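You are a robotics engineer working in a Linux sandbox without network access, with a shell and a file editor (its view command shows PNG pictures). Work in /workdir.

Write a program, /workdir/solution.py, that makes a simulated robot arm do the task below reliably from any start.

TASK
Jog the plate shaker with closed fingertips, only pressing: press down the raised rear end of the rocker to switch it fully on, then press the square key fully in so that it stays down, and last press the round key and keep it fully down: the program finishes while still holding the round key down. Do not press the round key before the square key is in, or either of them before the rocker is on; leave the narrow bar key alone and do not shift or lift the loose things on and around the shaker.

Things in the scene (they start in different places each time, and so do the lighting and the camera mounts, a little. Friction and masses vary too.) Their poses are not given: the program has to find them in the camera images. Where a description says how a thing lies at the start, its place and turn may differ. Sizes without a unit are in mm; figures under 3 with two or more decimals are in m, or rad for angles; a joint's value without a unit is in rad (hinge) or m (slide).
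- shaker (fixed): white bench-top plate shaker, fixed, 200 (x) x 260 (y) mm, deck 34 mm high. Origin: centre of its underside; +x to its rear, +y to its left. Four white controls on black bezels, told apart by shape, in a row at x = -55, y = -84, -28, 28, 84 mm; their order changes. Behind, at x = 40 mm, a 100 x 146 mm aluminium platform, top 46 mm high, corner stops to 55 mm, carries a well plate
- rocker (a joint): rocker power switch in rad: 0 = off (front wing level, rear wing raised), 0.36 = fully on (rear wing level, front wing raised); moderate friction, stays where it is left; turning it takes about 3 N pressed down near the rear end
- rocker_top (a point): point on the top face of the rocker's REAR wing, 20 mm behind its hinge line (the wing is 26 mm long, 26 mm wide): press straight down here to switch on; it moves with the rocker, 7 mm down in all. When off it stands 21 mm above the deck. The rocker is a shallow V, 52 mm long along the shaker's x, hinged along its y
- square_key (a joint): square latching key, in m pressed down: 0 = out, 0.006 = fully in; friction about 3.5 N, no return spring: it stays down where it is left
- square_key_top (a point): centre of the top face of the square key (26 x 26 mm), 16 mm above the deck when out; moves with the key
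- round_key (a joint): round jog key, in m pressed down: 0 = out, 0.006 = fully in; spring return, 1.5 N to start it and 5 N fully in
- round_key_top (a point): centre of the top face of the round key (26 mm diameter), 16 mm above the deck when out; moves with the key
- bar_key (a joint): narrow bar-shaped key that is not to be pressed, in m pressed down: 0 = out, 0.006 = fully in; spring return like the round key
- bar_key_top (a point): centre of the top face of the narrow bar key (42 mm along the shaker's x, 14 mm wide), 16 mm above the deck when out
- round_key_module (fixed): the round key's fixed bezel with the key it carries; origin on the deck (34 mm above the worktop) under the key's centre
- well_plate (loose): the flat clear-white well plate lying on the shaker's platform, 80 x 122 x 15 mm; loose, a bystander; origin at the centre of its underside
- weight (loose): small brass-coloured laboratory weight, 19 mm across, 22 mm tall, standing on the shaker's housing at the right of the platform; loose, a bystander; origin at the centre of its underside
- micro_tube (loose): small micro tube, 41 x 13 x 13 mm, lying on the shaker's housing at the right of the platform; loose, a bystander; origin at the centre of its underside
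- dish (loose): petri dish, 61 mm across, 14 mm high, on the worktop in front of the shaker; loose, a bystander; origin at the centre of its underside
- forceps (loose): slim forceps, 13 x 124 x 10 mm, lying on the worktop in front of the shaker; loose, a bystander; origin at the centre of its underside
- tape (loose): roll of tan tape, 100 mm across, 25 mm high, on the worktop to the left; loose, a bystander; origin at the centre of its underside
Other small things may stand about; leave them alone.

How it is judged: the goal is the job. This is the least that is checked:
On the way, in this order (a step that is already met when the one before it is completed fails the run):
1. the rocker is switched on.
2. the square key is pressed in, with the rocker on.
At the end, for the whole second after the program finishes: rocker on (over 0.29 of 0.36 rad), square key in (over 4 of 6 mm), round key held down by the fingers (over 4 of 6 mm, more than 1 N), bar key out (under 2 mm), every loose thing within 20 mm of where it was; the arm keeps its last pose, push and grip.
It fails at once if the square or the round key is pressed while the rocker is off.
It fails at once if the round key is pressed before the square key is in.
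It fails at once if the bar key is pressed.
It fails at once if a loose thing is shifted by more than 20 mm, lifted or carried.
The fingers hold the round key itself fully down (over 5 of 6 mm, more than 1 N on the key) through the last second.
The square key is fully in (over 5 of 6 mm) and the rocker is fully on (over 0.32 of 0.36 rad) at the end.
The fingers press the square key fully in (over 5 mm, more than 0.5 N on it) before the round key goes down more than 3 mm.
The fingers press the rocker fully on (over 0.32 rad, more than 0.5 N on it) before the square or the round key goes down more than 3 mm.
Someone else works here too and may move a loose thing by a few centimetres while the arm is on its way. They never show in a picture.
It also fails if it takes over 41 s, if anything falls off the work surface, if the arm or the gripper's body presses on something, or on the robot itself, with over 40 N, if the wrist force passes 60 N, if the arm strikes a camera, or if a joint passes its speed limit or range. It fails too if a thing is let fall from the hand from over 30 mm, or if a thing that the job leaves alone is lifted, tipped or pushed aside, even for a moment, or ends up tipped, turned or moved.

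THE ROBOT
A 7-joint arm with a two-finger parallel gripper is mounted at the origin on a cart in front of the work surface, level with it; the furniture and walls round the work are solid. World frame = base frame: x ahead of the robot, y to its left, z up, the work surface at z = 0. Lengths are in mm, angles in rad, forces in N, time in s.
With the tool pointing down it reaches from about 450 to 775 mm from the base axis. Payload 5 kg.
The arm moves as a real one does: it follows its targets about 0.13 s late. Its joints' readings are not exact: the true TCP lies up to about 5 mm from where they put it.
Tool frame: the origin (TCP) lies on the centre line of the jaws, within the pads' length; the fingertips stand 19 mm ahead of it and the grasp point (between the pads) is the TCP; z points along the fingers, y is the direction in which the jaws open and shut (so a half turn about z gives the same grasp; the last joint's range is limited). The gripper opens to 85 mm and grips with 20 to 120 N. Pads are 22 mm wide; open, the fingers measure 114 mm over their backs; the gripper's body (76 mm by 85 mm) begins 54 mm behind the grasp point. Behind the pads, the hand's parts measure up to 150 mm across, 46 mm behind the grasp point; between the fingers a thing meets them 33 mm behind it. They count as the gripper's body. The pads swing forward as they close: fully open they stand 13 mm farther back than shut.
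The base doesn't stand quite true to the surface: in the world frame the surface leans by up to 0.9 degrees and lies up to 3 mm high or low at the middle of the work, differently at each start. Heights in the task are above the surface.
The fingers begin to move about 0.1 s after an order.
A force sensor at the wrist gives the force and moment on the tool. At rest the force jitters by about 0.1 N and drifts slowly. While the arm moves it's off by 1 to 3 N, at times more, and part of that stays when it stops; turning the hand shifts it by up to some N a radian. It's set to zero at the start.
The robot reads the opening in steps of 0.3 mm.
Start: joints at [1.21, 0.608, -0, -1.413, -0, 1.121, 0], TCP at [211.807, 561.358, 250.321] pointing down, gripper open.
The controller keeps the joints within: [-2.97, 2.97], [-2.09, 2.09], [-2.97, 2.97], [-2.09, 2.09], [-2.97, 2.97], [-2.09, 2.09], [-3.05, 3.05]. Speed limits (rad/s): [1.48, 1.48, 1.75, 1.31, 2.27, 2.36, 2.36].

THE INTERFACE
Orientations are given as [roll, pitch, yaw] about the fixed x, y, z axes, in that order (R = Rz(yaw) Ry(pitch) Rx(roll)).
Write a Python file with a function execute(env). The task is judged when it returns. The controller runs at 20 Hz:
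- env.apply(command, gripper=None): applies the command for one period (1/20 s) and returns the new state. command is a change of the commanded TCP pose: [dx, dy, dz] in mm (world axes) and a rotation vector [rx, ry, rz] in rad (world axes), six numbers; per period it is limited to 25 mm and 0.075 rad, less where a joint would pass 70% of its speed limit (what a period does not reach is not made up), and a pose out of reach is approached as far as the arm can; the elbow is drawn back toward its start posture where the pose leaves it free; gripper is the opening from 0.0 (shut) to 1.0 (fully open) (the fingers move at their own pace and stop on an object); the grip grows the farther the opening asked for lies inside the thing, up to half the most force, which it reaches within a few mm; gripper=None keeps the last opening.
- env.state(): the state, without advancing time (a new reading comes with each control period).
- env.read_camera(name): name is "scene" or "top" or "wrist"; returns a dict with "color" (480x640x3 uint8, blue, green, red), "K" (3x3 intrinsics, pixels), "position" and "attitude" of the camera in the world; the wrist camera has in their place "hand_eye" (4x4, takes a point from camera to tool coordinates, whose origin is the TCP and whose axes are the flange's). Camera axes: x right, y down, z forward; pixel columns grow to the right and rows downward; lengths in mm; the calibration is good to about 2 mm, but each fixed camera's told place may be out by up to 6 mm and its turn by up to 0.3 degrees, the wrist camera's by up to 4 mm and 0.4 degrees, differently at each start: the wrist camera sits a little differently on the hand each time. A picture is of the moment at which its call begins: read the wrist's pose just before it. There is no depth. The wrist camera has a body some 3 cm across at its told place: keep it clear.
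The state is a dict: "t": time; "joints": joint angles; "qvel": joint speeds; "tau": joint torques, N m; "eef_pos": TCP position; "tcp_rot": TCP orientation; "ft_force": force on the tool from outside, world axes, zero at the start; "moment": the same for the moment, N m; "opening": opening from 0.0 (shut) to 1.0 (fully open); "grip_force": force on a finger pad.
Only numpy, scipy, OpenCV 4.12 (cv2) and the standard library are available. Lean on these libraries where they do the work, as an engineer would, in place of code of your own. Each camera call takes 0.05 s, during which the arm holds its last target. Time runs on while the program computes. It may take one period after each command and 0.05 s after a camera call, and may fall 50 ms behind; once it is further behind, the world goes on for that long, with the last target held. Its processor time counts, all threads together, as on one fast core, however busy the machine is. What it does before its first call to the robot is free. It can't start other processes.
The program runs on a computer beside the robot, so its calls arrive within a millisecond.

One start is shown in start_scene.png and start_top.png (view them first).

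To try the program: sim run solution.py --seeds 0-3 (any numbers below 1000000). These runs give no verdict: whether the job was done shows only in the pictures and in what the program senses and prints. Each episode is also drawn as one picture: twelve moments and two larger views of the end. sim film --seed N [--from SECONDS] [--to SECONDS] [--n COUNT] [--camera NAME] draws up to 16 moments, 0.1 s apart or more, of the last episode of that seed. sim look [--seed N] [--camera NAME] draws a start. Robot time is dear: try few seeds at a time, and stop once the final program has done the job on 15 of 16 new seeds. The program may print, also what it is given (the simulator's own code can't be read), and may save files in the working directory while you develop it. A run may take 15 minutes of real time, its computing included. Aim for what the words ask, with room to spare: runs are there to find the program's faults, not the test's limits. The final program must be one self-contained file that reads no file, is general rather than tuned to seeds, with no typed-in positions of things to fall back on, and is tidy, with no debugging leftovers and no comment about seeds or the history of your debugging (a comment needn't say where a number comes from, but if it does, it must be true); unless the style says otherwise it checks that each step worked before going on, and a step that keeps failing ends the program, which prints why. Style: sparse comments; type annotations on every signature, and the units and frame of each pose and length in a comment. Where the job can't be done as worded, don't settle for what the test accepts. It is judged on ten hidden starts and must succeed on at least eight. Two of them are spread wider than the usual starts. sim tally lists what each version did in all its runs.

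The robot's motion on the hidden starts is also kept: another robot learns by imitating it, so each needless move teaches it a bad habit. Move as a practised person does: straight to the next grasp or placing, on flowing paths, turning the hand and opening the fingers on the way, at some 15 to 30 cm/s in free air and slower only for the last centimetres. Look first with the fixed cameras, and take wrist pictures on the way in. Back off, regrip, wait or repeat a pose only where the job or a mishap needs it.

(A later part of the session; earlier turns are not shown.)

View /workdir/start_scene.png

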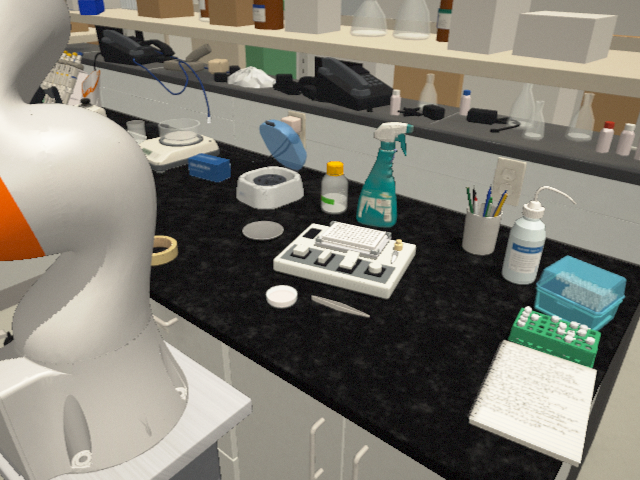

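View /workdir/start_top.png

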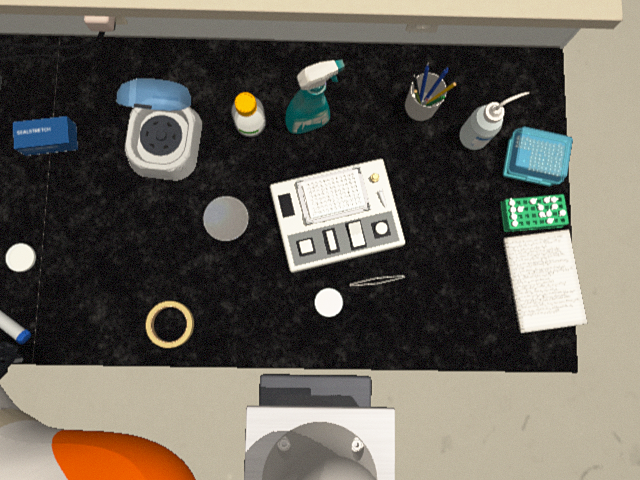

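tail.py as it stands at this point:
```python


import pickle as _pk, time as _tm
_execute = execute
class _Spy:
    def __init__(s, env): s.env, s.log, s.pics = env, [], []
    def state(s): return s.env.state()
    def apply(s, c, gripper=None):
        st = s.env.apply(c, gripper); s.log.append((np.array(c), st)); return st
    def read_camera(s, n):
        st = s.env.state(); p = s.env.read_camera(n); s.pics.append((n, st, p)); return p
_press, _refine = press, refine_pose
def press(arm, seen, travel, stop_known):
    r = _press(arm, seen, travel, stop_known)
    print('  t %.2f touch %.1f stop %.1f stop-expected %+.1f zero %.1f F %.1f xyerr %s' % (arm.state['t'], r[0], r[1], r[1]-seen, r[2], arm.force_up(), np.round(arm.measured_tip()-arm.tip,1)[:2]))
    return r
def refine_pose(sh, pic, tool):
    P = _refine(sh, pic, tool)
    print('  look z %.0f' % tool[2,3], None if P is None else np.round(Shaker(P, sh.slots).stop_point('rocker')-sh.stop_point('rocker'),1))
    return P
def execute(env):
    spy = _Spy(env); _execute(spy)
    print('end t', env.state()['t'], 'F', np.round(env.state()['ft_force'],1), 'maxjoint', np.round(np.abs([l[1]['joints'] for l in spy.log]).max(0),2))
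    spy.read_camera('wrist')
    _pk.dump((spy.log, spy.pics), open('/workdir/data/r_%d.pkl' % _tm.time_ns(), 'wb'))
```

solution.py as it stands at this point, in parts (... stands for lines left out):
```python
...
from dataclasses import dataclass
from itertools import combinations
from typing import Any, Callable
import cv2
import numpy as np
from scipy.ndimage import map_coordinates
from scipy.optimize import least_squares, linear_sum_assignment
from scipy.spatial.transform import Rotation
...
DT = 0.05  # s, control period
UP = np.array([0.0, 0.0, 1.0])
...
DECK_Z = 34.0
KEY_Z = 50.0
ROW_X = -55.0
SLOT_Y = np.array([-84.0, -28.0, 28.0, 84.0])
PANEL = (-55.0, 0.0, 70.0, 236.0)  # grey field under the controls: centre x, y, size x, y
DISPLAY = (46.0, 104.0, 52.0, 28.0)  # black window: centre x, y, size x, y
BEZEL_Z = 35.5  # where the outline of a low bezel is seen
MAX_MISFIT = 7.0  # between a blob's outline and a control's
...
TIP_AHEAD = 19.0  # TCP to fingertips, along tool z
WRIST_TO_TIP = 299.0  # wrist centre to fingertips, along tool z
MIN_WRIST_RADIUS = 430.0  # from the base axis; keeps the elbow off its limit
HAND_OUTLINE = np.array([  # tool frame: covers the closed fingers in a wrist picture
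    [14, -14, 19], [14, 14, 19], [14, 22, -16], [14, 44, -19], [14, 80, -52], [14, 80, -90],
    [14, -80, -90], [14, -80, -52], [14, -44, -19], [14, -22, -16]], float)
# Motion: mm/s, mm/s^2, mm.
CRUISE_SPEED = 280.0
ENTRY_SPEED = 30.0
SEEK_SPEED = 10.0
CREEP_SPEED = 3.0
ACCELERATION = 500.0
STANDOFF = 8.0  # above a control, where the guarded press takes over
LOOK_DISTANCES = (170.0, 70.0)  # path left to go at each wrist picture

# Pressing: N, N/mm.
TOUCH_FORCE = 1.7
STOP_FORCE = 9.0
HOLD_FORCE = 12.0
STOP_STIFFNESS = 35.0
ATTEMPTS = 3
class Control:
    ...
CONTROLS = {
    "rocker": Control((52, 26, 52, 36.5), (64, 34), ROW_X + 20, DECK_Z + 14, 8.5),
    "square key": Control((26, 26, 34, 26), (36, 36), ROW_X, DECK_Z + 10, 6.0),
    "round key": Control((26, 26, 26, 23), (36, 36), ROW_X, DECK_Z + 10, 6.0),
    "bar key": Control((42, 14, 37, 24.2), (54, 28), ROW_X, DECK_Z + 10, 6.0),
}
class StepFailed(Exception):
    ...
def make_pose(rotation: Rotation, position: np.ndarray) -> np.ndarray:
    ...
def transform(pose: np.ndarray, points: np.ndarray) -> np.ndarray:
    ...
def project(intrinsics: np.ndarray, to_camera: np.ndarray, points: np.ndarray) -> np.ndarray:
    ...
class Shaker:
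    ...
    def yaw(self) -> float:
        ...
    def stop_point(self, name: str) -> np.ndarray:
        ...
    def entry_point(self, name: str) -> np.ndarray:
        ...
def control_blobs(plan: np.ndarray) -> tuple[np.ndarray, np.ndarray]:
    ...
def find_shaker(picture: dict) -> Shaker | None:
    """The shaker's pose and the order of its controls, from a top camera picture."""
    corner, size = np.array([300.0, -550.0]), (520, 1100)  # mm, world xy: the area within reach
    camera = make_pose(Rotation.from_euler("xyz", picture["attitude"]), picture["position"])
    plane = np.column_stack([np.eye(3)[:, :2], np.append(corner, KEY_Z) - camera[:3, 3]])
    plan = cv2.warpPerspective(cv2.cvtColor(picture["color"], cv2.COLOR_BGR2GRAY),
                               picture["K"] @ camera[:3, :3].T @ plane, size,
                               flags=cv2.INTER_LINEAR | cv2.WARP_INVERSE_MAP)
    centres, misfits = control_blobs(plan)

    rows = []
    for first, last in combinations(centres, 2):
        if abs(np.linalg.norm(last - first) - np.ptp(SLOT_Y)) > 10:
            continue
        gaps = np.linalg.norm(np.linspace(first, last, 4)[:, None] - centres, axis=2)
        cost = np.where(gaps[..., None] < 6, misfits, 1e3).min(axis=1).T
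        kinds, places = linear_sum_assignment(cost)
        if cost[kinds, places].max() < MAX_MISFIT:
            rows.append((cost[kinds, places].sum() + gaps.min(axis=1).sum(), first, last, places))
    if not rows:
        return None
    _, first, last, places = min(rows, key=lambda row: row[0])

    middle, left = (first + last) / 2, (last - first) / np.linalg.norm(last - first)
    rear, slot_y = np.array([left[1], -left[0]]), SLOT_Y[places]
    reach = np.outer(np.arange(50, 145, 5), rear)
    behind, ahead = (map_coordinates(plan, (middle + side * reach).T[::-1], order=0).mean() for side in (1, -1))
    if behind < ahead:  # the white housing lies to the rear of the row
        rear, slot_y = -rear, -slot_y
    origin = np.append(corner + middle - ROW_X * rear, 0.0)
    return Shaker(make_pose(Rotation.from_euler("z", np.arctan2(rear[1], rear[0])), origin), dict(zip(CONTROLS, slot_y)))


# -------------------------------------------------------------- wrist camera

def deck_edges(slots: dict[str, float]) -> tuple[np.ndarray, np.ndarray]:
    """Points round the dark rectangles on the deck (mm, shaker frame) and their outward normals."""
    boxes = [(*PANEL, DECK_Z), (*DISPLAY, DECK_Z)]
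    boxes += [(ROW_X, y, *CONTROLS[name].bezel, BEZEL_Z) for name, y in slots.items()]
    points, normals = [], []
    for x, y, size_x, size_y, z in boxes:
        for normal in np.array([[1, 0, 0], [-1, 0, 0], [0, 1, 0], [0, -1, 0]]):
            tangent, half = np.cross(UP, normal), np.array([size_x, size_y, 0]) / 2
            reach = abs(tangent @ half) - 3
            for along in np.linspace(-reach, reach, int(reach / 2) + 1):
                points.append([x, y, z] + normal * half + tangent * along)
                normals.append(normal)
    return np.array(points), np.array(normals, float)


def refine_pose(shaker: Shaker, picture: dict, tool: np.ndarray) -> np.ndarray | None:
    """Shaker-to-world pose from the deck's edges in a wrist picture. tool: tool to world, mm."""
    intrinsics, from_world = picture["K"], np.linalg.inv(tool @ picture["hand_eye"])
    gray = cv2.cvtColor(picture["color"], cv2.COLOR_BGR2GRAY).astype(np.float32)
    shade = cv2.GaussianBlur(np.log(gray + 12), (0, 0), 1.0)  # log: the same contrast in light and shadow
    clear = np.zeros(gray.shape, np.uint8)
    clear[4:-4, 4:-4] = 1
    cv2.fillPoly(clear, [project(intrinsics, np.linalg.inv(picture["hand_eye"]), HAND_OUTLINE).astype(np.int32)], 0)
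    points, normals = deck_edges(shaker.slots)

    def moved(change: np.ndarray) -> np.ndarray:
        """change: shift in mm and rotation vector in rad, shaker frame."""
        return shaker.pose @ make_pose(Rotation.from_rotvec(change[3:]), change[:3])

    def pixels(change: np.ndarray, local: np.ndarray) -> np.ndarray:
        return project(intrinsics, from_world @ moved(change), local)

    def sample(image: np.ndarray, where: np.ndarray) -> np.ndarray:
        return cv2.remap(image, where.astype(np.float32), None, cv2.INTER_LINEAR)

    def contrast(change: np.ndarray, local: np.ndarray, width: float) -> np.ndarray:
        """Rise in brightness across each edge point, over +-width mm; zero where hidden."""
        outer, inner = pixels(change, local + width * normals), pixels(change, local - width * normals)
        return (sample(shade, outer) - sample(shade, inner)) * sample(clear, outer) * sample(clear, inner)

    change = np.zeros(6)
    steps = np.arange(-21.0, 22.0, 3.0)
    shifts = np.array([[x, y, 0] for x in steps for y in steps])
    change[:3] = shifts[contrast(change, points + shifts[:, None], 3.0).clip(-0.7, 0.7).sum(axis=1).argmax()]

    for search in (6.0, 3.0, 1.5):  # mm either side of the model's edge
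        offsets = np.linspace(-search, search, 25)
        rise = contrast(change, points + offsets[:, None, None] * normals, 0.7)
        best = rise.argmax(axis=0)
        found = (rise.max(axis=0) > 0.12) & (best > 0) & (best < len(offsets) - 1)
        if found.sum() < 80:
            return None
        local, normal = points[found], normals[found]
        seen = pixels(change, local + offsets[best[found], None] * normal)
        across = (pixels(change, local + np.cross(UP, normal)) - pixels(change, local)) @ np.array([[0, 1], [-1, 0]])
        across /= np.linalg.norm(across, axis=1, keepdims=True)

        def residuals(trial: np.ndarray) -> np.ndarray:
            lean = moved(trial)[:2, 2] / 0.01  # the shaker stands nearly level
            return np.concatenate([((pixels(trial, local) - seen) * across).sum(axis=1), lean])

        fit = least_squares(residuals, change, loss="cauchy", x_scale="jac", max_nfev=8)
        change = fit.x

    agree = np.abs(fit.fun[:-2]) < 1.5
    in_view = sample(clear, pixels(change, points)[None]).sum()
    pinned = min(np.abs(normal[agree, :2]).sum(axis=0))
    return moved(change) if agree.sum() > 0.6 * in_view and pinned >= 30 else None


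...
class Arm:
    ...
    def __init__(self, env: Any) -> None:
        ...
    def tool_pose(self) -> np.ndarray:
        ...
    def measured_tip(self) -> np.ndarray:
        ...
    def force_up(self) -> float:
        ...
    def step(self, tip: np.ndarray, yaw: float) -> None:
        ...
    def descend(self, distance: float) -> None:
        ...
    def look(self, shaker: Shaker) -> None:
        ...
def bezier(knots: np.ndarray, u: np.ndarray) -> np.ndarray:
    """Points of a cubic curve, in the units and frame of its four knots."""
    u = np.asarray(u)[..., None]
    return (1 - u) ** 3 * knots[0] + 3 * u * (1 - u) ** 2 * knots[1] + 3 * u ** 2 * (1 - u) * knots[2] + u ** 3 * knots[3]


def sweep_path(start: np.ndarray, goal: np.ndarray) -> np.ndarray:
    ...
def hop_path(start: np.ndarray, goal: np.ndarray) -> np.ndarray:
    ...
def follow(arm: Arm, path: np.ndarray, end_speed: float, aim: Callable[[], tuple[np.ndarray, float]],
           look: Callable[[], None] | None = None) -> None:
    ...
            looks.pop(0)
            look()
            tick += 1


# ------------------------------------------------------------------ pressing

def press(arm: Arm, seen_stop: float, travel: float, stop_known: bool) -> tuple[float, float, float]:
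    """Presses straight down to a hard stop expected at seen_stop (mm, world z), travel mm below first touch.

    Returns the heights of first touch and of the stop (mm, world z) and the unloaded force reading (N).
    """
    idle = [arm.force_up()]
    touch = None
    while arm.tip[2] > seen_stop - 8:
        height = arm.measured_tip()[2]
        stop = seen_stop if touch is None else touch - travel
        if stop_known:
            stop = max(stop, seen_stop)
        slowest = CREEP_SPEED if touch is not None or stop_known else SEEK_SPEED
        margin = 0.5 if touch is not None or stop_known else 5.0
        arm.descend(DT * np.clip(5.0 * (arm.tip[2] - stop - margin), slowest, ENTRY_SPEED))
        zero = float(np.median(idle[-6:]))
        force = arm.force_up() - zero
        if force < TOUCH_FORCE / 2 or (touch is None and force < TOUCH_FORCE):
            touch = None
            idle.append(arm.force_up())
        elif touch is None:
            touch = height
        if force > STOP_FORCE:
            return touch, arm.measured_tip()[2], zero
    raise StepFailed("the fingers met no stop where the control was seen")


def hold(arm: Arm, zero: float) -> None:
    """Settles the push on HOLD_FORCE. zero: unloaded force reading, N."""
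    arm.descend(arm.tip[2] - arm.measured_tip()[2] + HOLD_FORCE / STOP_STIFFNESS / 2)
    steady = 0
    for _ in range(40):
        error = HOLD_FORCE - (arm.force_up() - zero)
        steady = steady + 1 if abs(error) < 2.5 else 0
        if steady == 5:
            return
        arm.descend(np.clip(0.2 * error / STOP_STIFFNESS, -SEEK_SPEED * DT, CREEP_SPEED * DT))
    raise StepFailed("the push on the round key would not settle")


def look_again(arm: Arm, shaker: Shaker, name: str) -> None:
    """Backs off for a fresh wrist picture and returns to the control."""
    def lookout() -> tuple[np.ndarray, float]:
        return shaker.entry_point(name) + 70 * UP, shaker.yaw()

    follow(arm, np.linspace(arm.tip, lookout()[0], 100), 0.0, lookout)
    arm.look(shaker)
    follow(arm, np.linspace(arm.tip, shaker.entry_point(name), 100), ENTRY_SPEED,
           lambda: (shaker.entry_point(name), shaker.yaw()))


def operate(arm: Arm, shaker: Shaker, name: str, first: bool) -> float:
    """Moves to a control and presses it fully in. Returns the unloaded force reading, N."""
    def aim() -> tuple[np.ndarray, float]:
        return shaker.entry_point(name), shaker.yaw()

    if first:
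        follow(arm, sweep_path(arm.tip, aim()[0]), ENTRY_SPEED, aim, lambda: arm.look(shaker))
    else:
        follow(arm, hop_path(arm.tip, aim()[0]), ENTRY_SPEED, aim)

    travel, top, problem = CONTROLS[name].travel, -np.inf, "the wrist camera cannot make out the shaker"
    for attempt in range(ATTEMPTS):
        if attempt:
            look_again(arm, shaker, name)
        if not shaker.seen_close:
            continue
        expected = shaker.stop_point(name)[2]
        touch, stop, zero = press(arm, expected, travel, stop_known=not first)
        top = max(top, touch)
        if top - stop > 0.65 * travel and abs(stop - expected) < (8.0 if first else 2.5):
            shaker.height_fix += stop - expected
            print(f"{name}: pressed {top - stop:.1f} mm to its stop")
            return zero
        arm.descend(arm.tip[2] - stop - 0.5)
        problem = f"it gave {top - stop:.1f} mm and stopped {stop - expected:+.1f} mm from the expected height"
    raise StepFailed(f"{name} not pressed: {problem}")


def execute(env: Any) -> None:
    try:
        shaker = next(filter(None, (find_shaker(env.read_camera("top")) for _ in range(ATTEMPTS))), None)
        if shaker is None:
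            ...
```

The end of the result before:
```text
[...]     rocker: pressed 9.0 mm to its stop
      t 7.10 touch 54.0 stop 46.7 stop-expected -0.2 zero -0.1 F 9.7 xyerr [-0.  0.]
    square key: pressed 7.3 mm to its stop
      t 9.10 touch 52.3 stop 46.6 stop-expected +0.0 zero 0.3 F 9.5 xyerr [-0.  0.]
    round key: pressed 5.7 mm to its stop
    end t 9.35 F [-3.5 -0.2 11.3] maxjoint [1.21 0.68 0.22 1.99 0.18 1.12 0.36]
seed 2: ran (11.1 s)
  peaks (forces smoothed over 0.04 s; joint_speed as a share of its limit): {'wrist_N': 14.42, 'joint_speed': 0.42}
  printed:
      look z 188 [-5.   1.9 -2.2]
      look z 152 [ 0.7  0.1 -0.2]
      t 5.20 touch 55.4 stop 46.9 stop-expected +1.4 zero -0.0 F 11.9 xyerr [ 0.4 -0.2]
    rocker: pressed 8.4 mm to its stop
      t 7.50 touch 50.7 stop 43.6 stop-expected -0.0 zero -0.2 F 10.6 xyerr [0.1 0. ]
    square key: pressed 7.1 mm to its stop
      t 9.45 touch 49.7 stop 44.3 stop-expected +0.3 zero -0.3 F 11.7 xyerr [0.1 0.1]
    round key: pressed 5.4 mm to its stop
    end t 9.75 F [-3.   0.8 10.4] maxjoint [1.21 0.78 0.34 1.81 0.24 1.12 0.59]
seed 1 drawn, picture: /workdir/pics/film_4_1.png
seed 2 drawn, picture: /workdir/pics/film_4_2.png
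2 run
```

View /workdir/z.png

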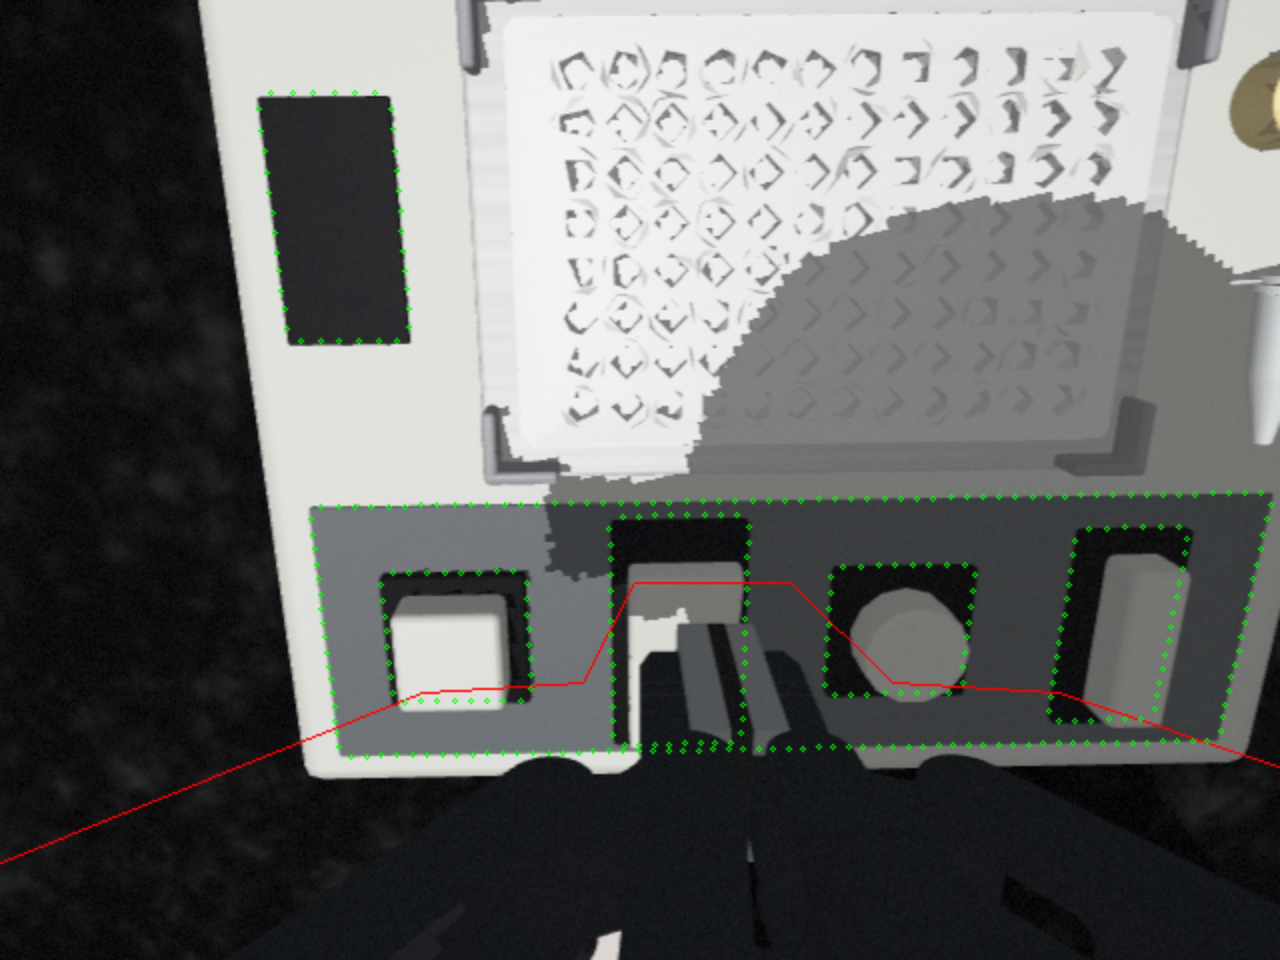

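```bash
cd /workdir; cat > a.py <<'E'
import pickle,glob,cv2,numpy as np,sys
import solution as S
n=int(sys.argv[1]); ims=[];pl=[]
for f in sorted(glob.glob('data/r_*'))[-n:]:
    log,pics=pickle.load(open(f,'rb'))
    w=pics[-1][2]; im=w['color'].copy(); im=(255*(im/255.)**.6).astype(np.uint8)
    for q in S.project(w['K'],np.linalg.inv(w['hand_eye']),np.array([[11,-7,19],[11,7,19],[11,-7,-18],[11,7,-18.]])): cv2.circle(im,tuple(np.round(q).astype(int).tolist()),2,(0,0,255),-1)
    ims.append(cv2.resize(im[240:420,240:480],None,fx=2,fy=2))
    t=np.array([l[1]['t'] for l in log]);p=np.array([l[1]['eef_pos'] for l in log]);F=np.array([l[1]['ft_force'][2] for l in log])
    v=np.r_[0,np.linalg.norm(np.diff(p,axis=0),axis=1)/np.diff(t)]
    c=np.full((330,960,3),255,np.uint8)
    for y,col in ((v,(255,0,0)),(F*15,(0,0,255)),(p[:,2]-19,(0,140,0))): cv2.polylines(c,[np.c_[t*85,310-y].astype(np.int32)],False,col,1,cv2.LINE_AA)
    pl.append(c); print('gaps',np.round(np.diff(t)[np.diff(t)>.06],2),'t0',t[0],'vmax',v.max().round())
while len(ims)%4: ims.append(ims[0]*0)
cv2.imwrite('z.png',np.vstack([np.hstack(ims[i:i+4]) for i in range(0,len(ims),4)]))
if len(pl)%2: pl.append(pl[0]*0)
cv2.imwrite('m.png',np.vstack([np.hstack(pl[i:i+2]) for i in range(0,len(pl),2)]))
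E
python3 a.py 2
```

View /workdir/pics/film_4_2.png

View /workdir/z.png

View /workdir/m.png

```text
gaps [0.1 0.1] t0 0.1 vmax 284.0
gaps [0.1 0.1] t0 0.1 vmax 289.0
```

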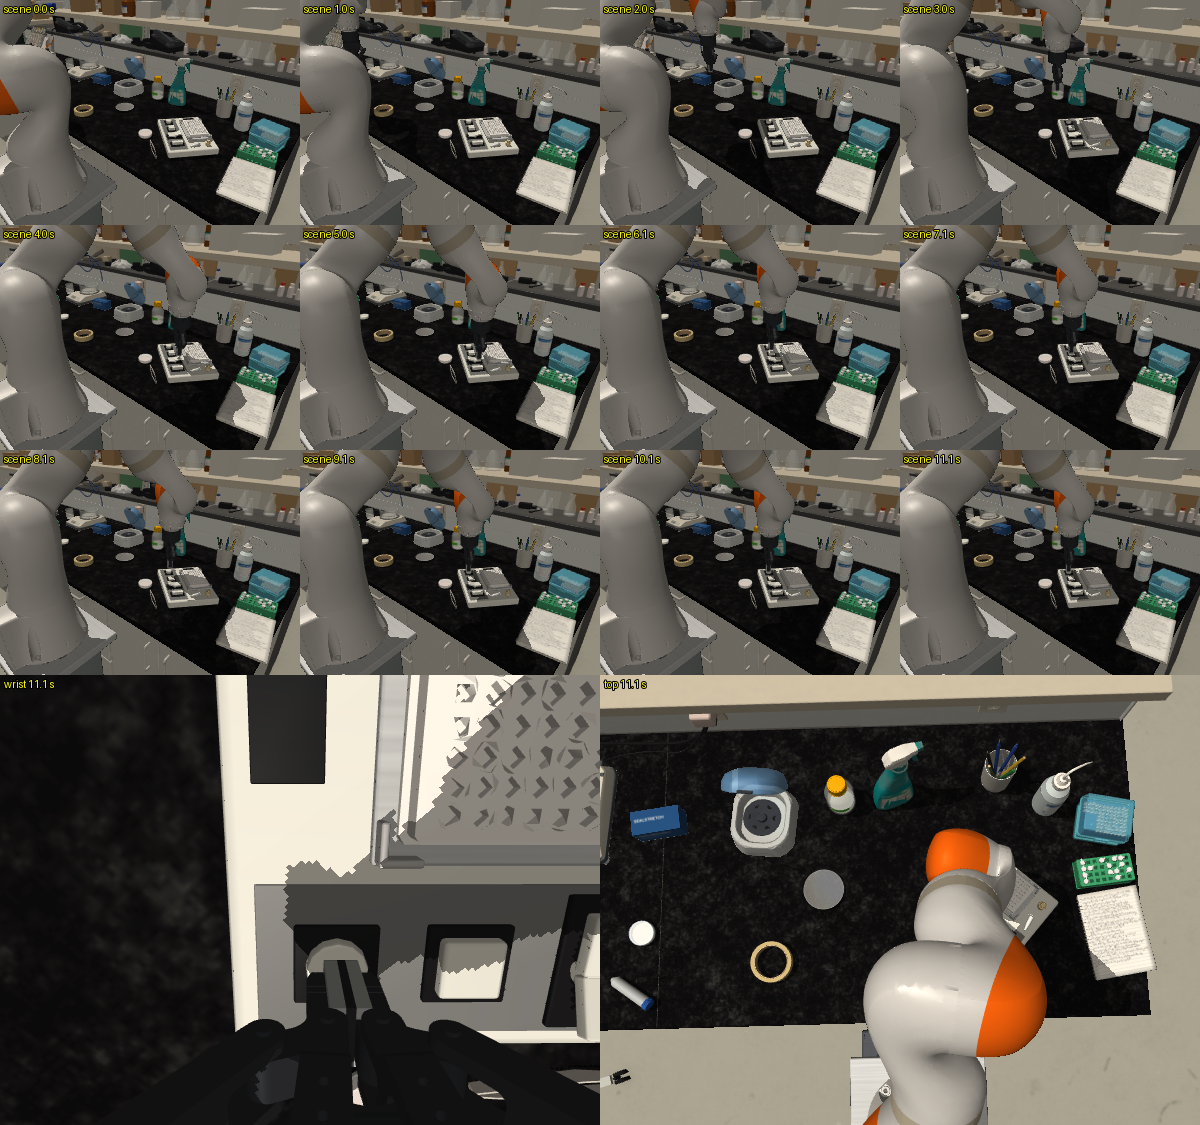

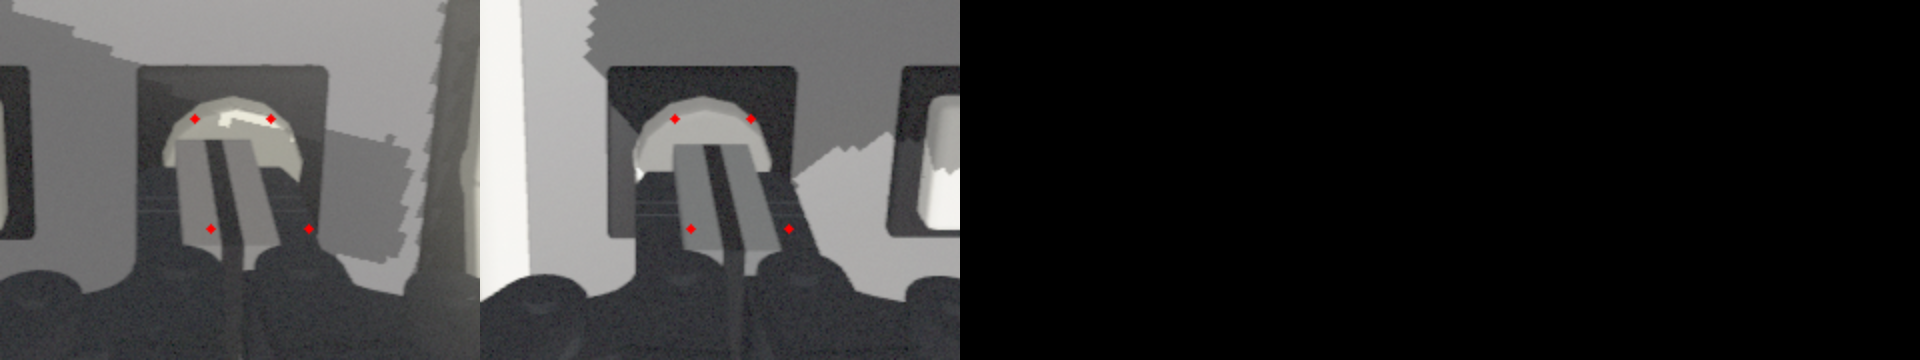

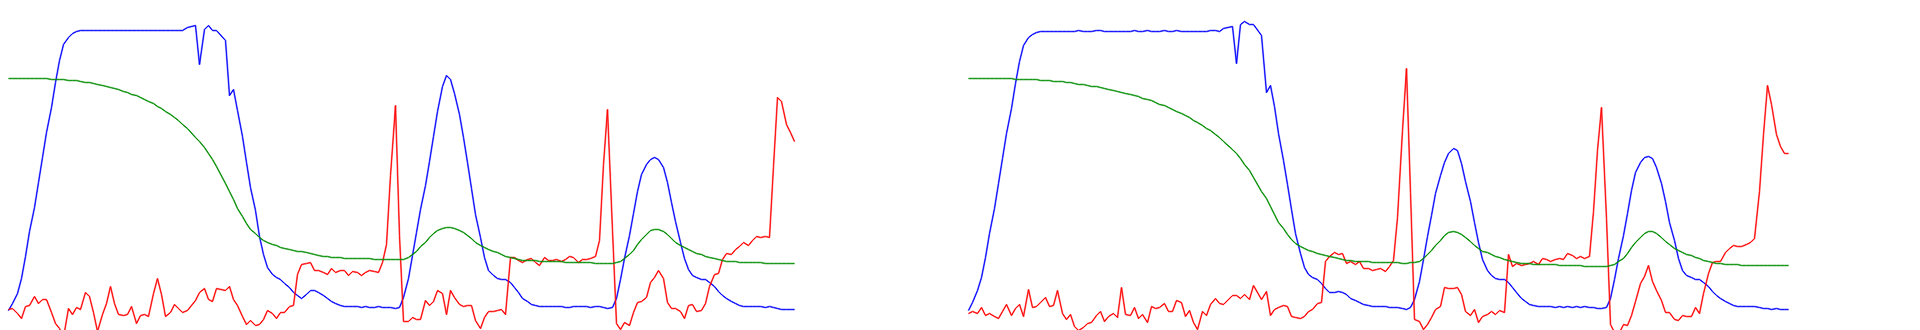

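```bash
cd /workdir; python3 - <<'E'
s=open('solution.py').read()
a=s.index('def press('); b=s.index('def hold(')
s=s[:a]+'''def press(arm: Arm, expected: float, travel: float, height_felt: bool) -> tuple[float, float, float] | None:
    """Presses straight down to a hard stop near expected (mm, world z), travel mm below the first touch.

    Returns the heights of first touch and of the stop (mm, world z) and the unloaded force reading (N),
    or None if there is no stop. The stop is very stiff, so the last millimetre is crept.
    """
    idle, touch, speed = [arm.force_up()], None, ENTRY_SPEED
    while arm.tip[2] > expected - HEIGHT_DOUBT:
        if height_felt:
            slow_from, slowest = max(expected, expected if touch is None else touch - travel) + 0.5, CREEP_SPEED
        elif touch is not None:
            slow_from, slowest = touch - travel + 0.5, CREEP_SPEED
        else:
            slow_from, slowest = expected + 4.0, SEEK_SPEED
        speed = max(min(speed, 5.0 * (arm.tip[2] - slow_from)), slowest)
        height = arm.measured_tip()[2]
        arm.descend(speed * DT)

        zero = float(np.median(idle[-5:]))
        force = arm.force_up() - zero
        if force < TOUCH_FORCE / 2:
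            touch = None
        elif force > TOUCH_FORCE and touch is None:
            touch = height
        if touch is None and arm.measured_tip()[2] > expected + travel:
            idle.append(arm.force_up())
        if force > STOP_FORCE:
            return touch, arm.measured_tip()[2], zero
    return None


'''+s[b:]
a=s.index('        expected = shaker.stop_point(name)[2]'); b=s.index('    raise StepFailed(f"{name} not')
s=s[:a]+'''        expected = shaker.stop_point(name)[2]
        felt = press(arm, expected, travel, height_felt=not first)
        if felt is None:
            problem = "the fingers met no stop where it was seen"
            continue
        touch, stop, zero = felt
        top, error = max(top, touch), stop - expected
        gave_way = top - stop > 0.75 * travel and abs(error) < HEIGHT_DOUBT
        at_full_depth = not first and abs(error) < 2.0
        if gave_way or at_full_depth:
            shaker.height_fix += error
            print(f"{name}: pressed about {top - stop:.0f} mm to its stop")
            return zero
        arm.descend(arm.tip[2] - stop - 0.5)
        problem = f"it gave {top - stop:.1f} mm and stopped {error:+.1f} mm from the expected height"
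'''+s[b:]
s=s.replace('''LOOK_DISTANCES =''','''HEIGHT_DOUBT = 8.0  # most that a seen height may be out
LOOK_DISTANCES =''')
s=s.replace("arm.measured_tip()[2] + HOLD_FORCE / STOP_STIFFNESS / 2)","arm.measured_tip()[2] + 0.7 * HOLD_FORCE / STOP_STIFFNESS)  # cancels the servo's lag")
open('solution.py','w').write(s)
t=open('tail.py').read()
t=t.replace("stop_known","height_felt")
t=t.replace("    spy.read_camera('wrist')","    print('last second Fz', np.round([spy.apply(np.zeros(6))['ft_force'][2] for _ in range(20)][::4],1))\n    spy.read_camera('wrist')")
open('tail.py','w').write(t)
E
mk(){ sed 's/^    return moved(change) if agree/    print("  agree %.2f pinned %d" % (agree.sum()\/in_view, pinned))\n&/' solution.py | cat - tail.py > dev.py; }; mk
for s in 80 31 111 115 135; do sim run dev.py --seeds $s; done; python3 a.py 5
```

View /workdir/z.png

View /workdir/m.png

```text
seed 80: ran (12.8 s)
  peaks (forces smoothed over 0.04 s; joint_speed as a share of its limit): {'wrist_N': 15.6, 'joint_speed': 0.4}
  printed:
      agree 0.96 pinned 54
      look z 190 [ 2.6  1.9 -2.3]
      agree 0.89 pinned 83
      look z 153 [0.7 0.7 1.1]
      t 5.50 touch 54.2 stop 45.4 stop-expected -1.4 zero 0.2 F 13.1 xyerr [ 0.4 -0. ]
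    rocker: pressed about 9 mm to its stop
      t 7.85 touch 48.6 stop 41.3 stop-expected -0.2 zero 0.1 F 10.0 xyerr [0.1 0. ]
    square key: pressed about 7 mm to its stop
      t 10.10 touch 48.6 stop 41.6 stop-expected +0.1 zero -0.1 F 10.7 xyerr [0.1 0. ]
    round key: pressed about 7 mm to its stop
    end t 10.45 F [-1.8  1.5 12.1] maxjoint [1.21 0.72 0.21 2.04 0.16 1.12 0.74]
    last second Fz [12.  12.  11.9 11.9 12. ]
seed 80 drawn, picture: /workdir/pics/film_5_80.png
1 run
seed 31: ran (12.95 s)
  peaks (forces smoothed over 0.04 s; joint_speed as a share of its limit): {'wrist_N': 13.57, 'joint_speed': 0.36}
  printed:
      agree 0.94 pinned 72
      look z 179 [-2.3 -1.7  2.8]
      agree 0.85 pinned 84
      look z 150 [ 0.8 -0.1  0.4]
      t 6.25 touch 58.5 stop 49.8 stop-expected -1.3 zero -0.3 F 11.8 xyerr [ 0.4 -0.1]
    rocker: pressed about 9 mm to its stop
      t 8.45 touch 52.4 stop 45.7 stop-expected +0.3 zero 0.1 F 9.8 xyerr [ 0.1 -0. ]
    square key: pressed about 7 mm to its stop
      t 10.35 touch 51.2 stop 45.9 stop-expected +0.5 zero -0.2 F 10.8 xyerr [ 0.1 -0. ]
    round key: pressed about 5 mm to its stop
    end t 10.6 F [-2.2  1.1 10.3] maxjoint [1.21 0.88 0.22 1.69 0.16 1.12 0.58]
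    last second Fz [10.3 10.4 10.4 10.5 10.5]
seed 31 drawn, picture: /workdir/pics/film_6_31.png
1 run
seed 111: ran (12.55 s)
  peaks (forces smoothed over 0.04 s; joint_speed as a share of its limit): {'wrist_N': 13.07, 'joint_speed': 0.37}
  printed:
      agree 0.88 pinned 75
      look z 189 [2.4 9.  4.2]
      agree 0.89 pinned 103
      look z 156 [-0.1  0.3  1.1]
      t 5.20 touch 61.8 stop 53.2 stop-expected -0.1 zero -0.3 F 9.8 xyerr [ 0.4 -0. ]
    rocker: pressed about 9 mm to its stop
      t 7.55 touch 56.7 stop 49.5 stop-expected -0.1 zero 0.4 F 10.4 xyerr [ 0.1 -0.1]
    square key: pressed about 7 mm to its stop
      t 9.95 touch 53.0 stop 48.4 stop-expected -0.1 zero 0.5 F 10.2 xyerr [ 0. -0.]
    round key: pressed about 5 mm to its stop
    end t 10.2 F [-3.1 -1.1 11.5] maxjoint [1.21 0.83 0.2  1.75 0.15 1.12 0.51]
    last second Fz [11.5 11.5 11.6 11.7 11.8]
seed 111 drawn, picture: /workdir/pics/film_7_111.png
1 run
seed 115: ran (12.05 s)
  peaks (forces smoothed over 0.04 s; joint_speed as a share of its limit): {'wrist_N': 13.21, 'joint_speed': 0.49}
  printed:
      agree 0.99 pinned 42
      look z 193 [ 4.1  7.8 -3.7]
      agree 0.89 pinned 90
      look z 154 [ 0.6 -0.1  0.8]
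      t 4.50 touch 57.8 stop 49.1 stop-expected +4.0 zero -0.2 F 9.3 xyerr [0.3 0.2]
    rocker: pressed about 9 mm to its stop
      t 7.20 touch 52.1 stop 44.8 stop-expected -0.2 zero 0.2 F 9.4 xyerr [ 0. -0.]
    square key: pressed about 7 mm to its stop
      t 9.45 touch 51.9 stop 44.9 stop-expected +0.1 zero 0.1 F 9.5 xyerr [ 0. -0.]
    round key: pressed about 7 mm to its stop
    end t 9.7 F [-2.5 -0.8 11.5] maxjoint [1.21 0.85 0.11 1.92 0.09 1.12 0.86]
    last second Fz [11.5 11.3 11.5 11.4 11.5]
seed 115 drawn, picture: /workdir/pics/film_8_115.png
1 run
seed 135: ran (11.95 s)
  peaks (forces smoothed over 0.04 s; joint_speed as a share of its limit): {'wrist_N': 13.63, 'joint_speed': 0.36}
  printed:
      agree 0.88 pinned 68
      look z 193 [ 2.1  6.3 -4.8]
      agree 0.86 pinned 79
      look z 153 [0.3 1.  1.5]
      t 4.80 touch 59.0 stop 49.3 stop-expected +4.6 zero -0.8 F 11.0 xyerr [0.4 0.1]
    rocker: pressed about 10 mm to its stop
      t 7.25 touch 53.5 stop 46.1 stop-expected -0.3 zero -0.2 F 11.7 xyerr [ 0.1 -0.1]
    square key: pressed about 7 mm to its stop
      t 9.35 touch 52.7 stop 46.9 stop-expected -0.1 zero -0.3 F 11.4 xyerr [ 0.  -0.1]
    round key: pressed about 6 mm to its stop
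    end t 9.6 F [-3.2  0.1  9.7] maxjoint [1.21 0.92 0.16 1.56 0.12 1.12 0.69]
    last second Fz [9.9 9.8 9.6 9.7 9.8]
seed 135 drawn, picture: /workdir/pics/film_9_135.png
1 run
gaps [0.1 0.1] t0 0.1 vmax 282.0
gaps [0.1 0.1] t0 0.1 vmax 290.0
gaps [0.1 0.1] t0 0.1 vmax 282.0
gaps [0.1 0.1] t0 0.1 vmax 282.0
gaps [0.1 0.1] t0 0.1 vmax 285.0
```

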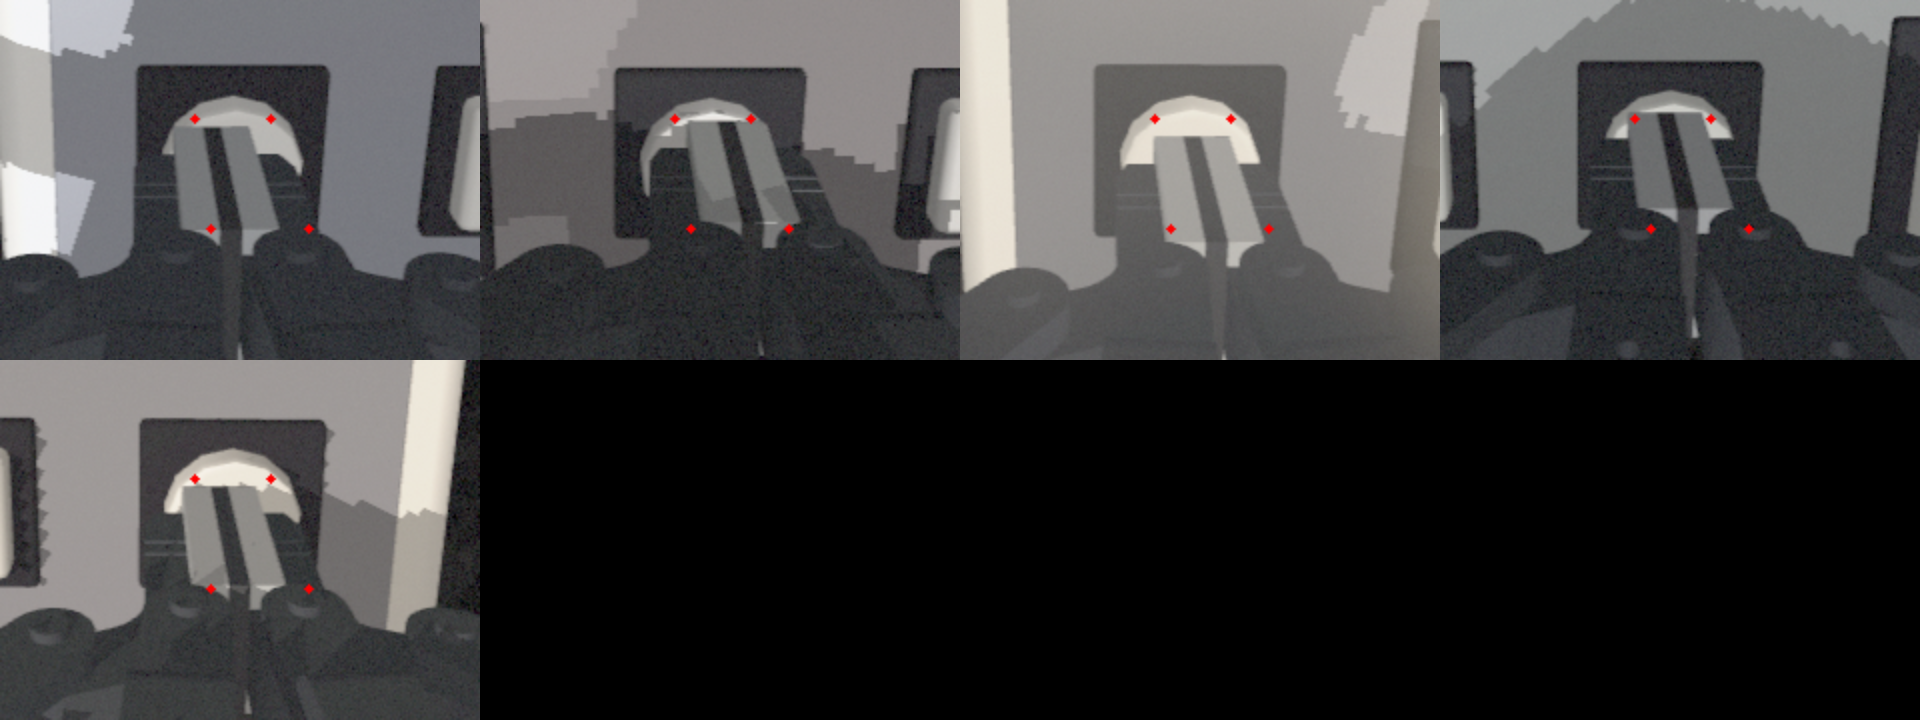

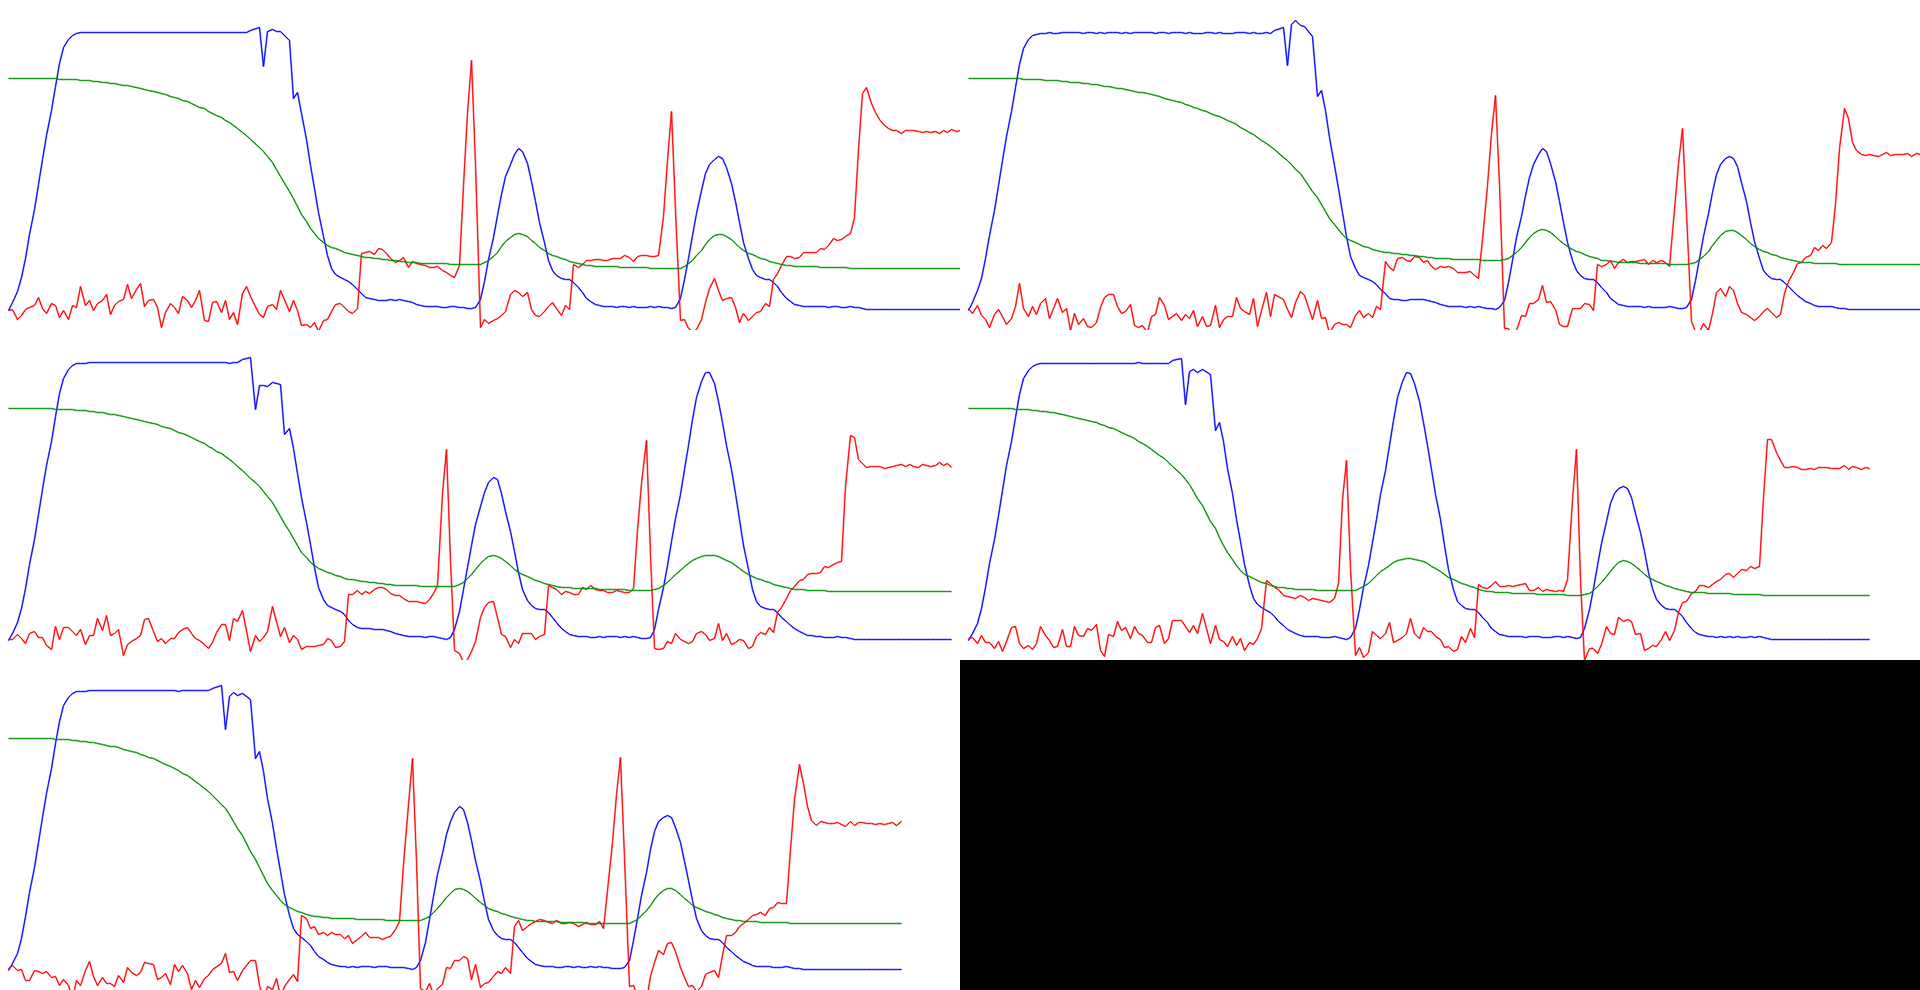

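```bash
cd /workdir; python3 - <<'E'
s=open('solution.py').read()
s=s.replace('''        if steady == 5:
''','''        if steady == 5:
            print(f"round key: held down with {HOLD_FORCE - error:.0f} N")
''')
s=s.replace('''def deck_edges(slots: dict[str, float]) -> tuple[np.ndarray, np.ndarray]:
    """Points round the dark rectangles on the deck (mm, shaker frame) and their outward normals."""''','''def deck_edges(slots: dict[str, float]) -> tuple[np.ndarray, np.ndarray]:
    """Points round the deck's dark rectangles and their outward normals. Points, slots: mm, shaker frame."""''')
s=s.replace('''        def residuals(trial: np.ndarray) -> np.ndarray:
''','''        def residuals(trial: np.ndarray) -> np.ndarray:
            """Pixels across each edge, then the weighted lean."""
''')
s=s.replace('''local: np.ndarray) -> np.ndarray:
        return project(intrinsics, from_world''','''local: np.ndarray) -> np.ndarray:
        """local: mm, shaker frame."""
        return project(intrinsics, from_world''')
s=s.replace('''    def lookout() -> tuple[np.ndarray, float]:
''','''    def lookout() -> tuple[np.ndarray, float]:
        """Fingertips (mm, world) and yaw (rad)."""
''').replace('''    def aim() -> tuple[np.ndarray, float]:
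''','''    def aim() -> tuple[np.ndarray, float]:
        """Fingertips (mm, world) and yaw (rad)."""
''')
s=s.replace('''    change = np.zeros(6)
''','''    # A coarse search over the top camera's error, then ever finer fits of the edges.
    change = np.zeros(6)
''')
open('solution.py','w').write(s)
E
cat solution.py > dev.py; cat >> dev.py <<'E'

_r,_p,_n=refine_pose,press,[0,0]
def refine_pose(*a):
    _n[0]+=1
    return None if _n[0]<=2 else _r(*a)
def press(arm,e,t,height_felt):
    _n[1]+=1
    if _n[1]==2: return None
    return _p(arm,e,t,height_felt)
E
sim run dev.py --seeds 118; sed -n 1,75p solution.py; awk 'length>120{print FILENAME":"FNR" "length}' solution.py
```

```text
seed 118: ran (13.9 s)
  peaks (forces smoothed over 0.04 s; joint_speed as a share of its limit): {'wrist_N': 14.27, 'joint_speed': 0.37}
  printed:
    rocker: pressed about 9 mm to its stop
    square key: pressed about 7 mm to its stop
    round key: pressed about 6 mm to its stop
    round key: held down with 12 N
seed 118 drawn, picture: /workdir/pics/film_10_118.png
1 run
"""Jog the plate shaker with closed fingertips: rocker on, square key in, round key held down.

Lengths are in mm, angles in rad, forces in N, times in s. Poses are 4x4 matrices. The world frame
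is the robot's base frame; the shaker frame has x to its rear, y to its left, z up from its underside.
"""
from dataclasses import dataclass
from itertools import combinations
from typing import Any, Callable

import cv2
import numpy as np
from scipy.ndimage import map_coordinates
from scipy.optimize import least_squares, linear_sum_assignment
from scipy.spatial.transform import Rotation

cv2.setNumThreads(1)

DT = 0.05  # s, control period
UP = np.array([0.0, 0.0, 1.0])

# Shaker geometry: mm, shaker frame.
DECK_Z = 34.0
KEY_Z = 50.0
ROW_X = -55.0
SLOT_Y = np.array([-84.0, -28.0, 28.0, 84.0])
PANEL = (-55.0, 0.0, 70.0, 236.0)  # grey field under the controls: centre x, y, size x, y
DISPLAY = (46.0, 104.0, 52.0, 28.0)  # black window: centre x, y, size x, y
BEZEL_Z = 35.5  # where the outline of a low bezel is seen
MAX_MISFIT = 7.0  # between a blob's outline and a control's

# Hand and arm: mm.
TIP_AHEAD = 19.0  # TCP to fingertips, along tool z
WRIST_TO_TIP = 299.0  # wrist centre to fingertips, along tool z
MIN_WRIST_RADIUS = 430.0  # from the base axis; keeps the elbow off its limit
HAND_OUTLINE = np.array([  # tool frame: covers the closed fingers in a wrist picture
    [14, -14, 19], [14, 14, 19], [14, 22, -16], [14, 44, -19], [14, 80, -52], [14, 80, -90],
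    [14, -80, -90], [14, -80, -52], [14, -44, -19], [14, -22, -16]], float)

# Motion: mm/s, mm/s^2, mm.
CRUISE_SPEED = 280.0
ENTRY_SPEED = 30.0
SEEK_SPEED = 10.0
CREEP_SPEED = 3.0
ACCELERATION = 500.0
STANDOFF = 8.0  # above a control, where the guarded press takes over
HEIGHT_DOUBT = 8.0  # most that a seen height may be out
LOOK_DISTANCES = (170.0, 70.0)  # path left to go at each wrist picture

# Pressing: N, N/mm.
TOUCH_FORCE = 1.7
STOP_FORCE = 9.0
HOLD_FORCE = 12.0
STOP_STIFFNESS = 35.0
ATTEMPTS = 3


@dataclass(frozen=True)
class Control:
    """Sizes and places in mm, shaker frame."""
    outline: tuple[float, float, float, float]  # from above: length, width, extent at 45 degrees, root of area
    bezel: tuple[float, float]  # along x, along y
    press_x: float
    stop_z: float  # fingertip height with the control fully pressed
    travel: float  # of the flat fingertips, from first touch to the stop


CONTROLS = {
    "rocker": Control((52, 26, 52, 36.5), (64, 34), ROW_X + 20, DECK_Z + 14, 8.5),
    "square key": Control((26, 26, 34, 26), (36, 36), ROW_X, DECK_Z + 10, 6.0),
    "round key": Control((26, 26, 26, 23), (36, 36), ROW_X, DECK_Z + 10, 6.0),
    "bar key": Control((42, 14, 37, 24.2), (54, 28), ROW_X, DECK_Z + 10, 6.0),
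}


class StepFailed(Exception):
solution.py:174 121
solution.py:300 122
```

```bash
cd /workdir; python3 - <<'E'
s=open('solution.py').read()
s=s.replace('''    return Shaker(make_pose(Rotation.from_euler("z", np.arctan2(rear[1], rear[0])), origin), dict(zip(CONTROLS, slot_y)))
''','''    heading = Rotation.from_euler("z", np.arctan2(rear[1], rear[0]))
    return Shaker(make_pose(heading, origin), dict(zip(CONTROLS, slot_y)))
''')
s=s.replace('''    return (1 - u) ** 3 * knots[0] + 3 * u * (1 - u) ** 2 * knots[1] + 3 * u ** 2 * (1 - u) * knots[2] + u ** 3 * knots[3]
''','''    return np.hstack([(1 - u) ** 3, 3 * u * (1 - u) ** 2, 3 * u ** 2 * (1 - u), u ** 3]) @ knots
''')
open('solution.py','w').write(s)
E
sim run solution.py --seeds 5000-5007
```

```text
seed 5000: ran (11.45 s)
  peaks (forces smoothed over 0.04 s; joint_speed as a share of its limit): {'wrist_N': 16.61, 'joint_speed': 0.38}
  printed:
    rocker: pressed about 10 mm to its stop
    square key: pressed about 7 mm to its stop
    round key: pressed about 7 mm to its stop
    round key: held down with 12 N
seed 5001: ran (10.85 s)
  peaks (forces smoothed over 0.04 s; joint_speed as a share of its limit): {'wrist_N': 15.61, 'joint_speed': 0.39}
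  printed:
    rocker: pressed about 9 mm to its stop
    square key: pressed about 7 mm to its stop
    round key: pressed about 5 mm to its stop
    round key: held down with 12 N
seed 5002: ran (11.05 s)
  peaks (forces smoothed over 0.04 s; joint_speed as a share of its limit): {'wrist_N': 13.68, 'joint_speed': 0.39}
  printed:
    rocker: pressed about 10 mm to its stop
    square key: pressed about 6 mm to its stop
    round key: pressed about 7 mm to its stop
    round key: held down with 11 N
seed 5003: ran (11.2 s)
  peaks (forces smoothed over 0.04 s; joint_speed as a share of its limit): {'wrist_N': 16.08, 'joint_speed': 0.4}
  printed:
    rocker: pressed about 9 mm to its stop
    square key: pressed about 6 mm to its stop
    round key: pressed about 7 mm to its stop
    round key: held down with 12 N
seed 5004: ran (12.6 s)
  peaks (forces smoothed over 0.04 s; joint_speed as a share of its limit): {'wrist_N': 13.41, 'joint_speed': 0.35}
  printed:
    rocker: pressed about 9 mm to its stop
    square key: pressed about 7 mm to its stop
    round key: pressed about 6 mm to its stop
    round key: held down with 10 N
seed 5005: ran (11.25 s)
  peaks (forces smoothed over 0.04 s; joint_speed as a share of its limit): {'wrist_N': 15.36, 'joint_speed': 0.37}
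  printed:
    rocker: pressed about 9 mm to its stop
    square key: pressed about 7 mm to its stop
    round key: pressed about 7 mm to its stop
    round key: held down with 12 N
seed 5006: ran (11.45 s)
  peaks (forces smoothed over 0.04 s; joint_speed as a share of its limit): {'wrist_N': 14.54, 'joint_speed': 0.38}
  printed:
    rocker: pressed about 9 mm to its stop
    square key: pressed about 7 mm to its stop
    round key: pressed about 7 mm to its stop
    round key: held down with 12 N
seed 5007: ran (12.6 s)
  peaks (forces smoothed over 0.04 s; joint_speed as a share of its limit): {'wrist_N': 16.65, 'joint_speed': 0.4}
  printed:
    rocker: pressed about 9 mm to its stop
    square key: pressed about 7 mm to its stop
    round key: pressed about 7 mm to its stop
    round key: held down with 12 N
seed 5000 drawn, picture: /workdir/pics/film_18_5000.png
seed 5001 drawn, picture: /workdir/pics/film_18_5001.png
seed 5002 drawn, picture: /workdir/pics/film_18_5002.png
seed 5003 drawn, picture: /workdir/pics/film_18_5003.png
seed 5004 drawn, picture: /workdir/pics/film_18_5004.png
seed 5005 drawn, picture: /workdir/pics/film_18_5005.png
seed 5006 drawn, picture: /workdir/pics/film_18_5006.png
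seed 5007 drawn, picture: /workdir/pics/film_18_5007.png
8 run
```

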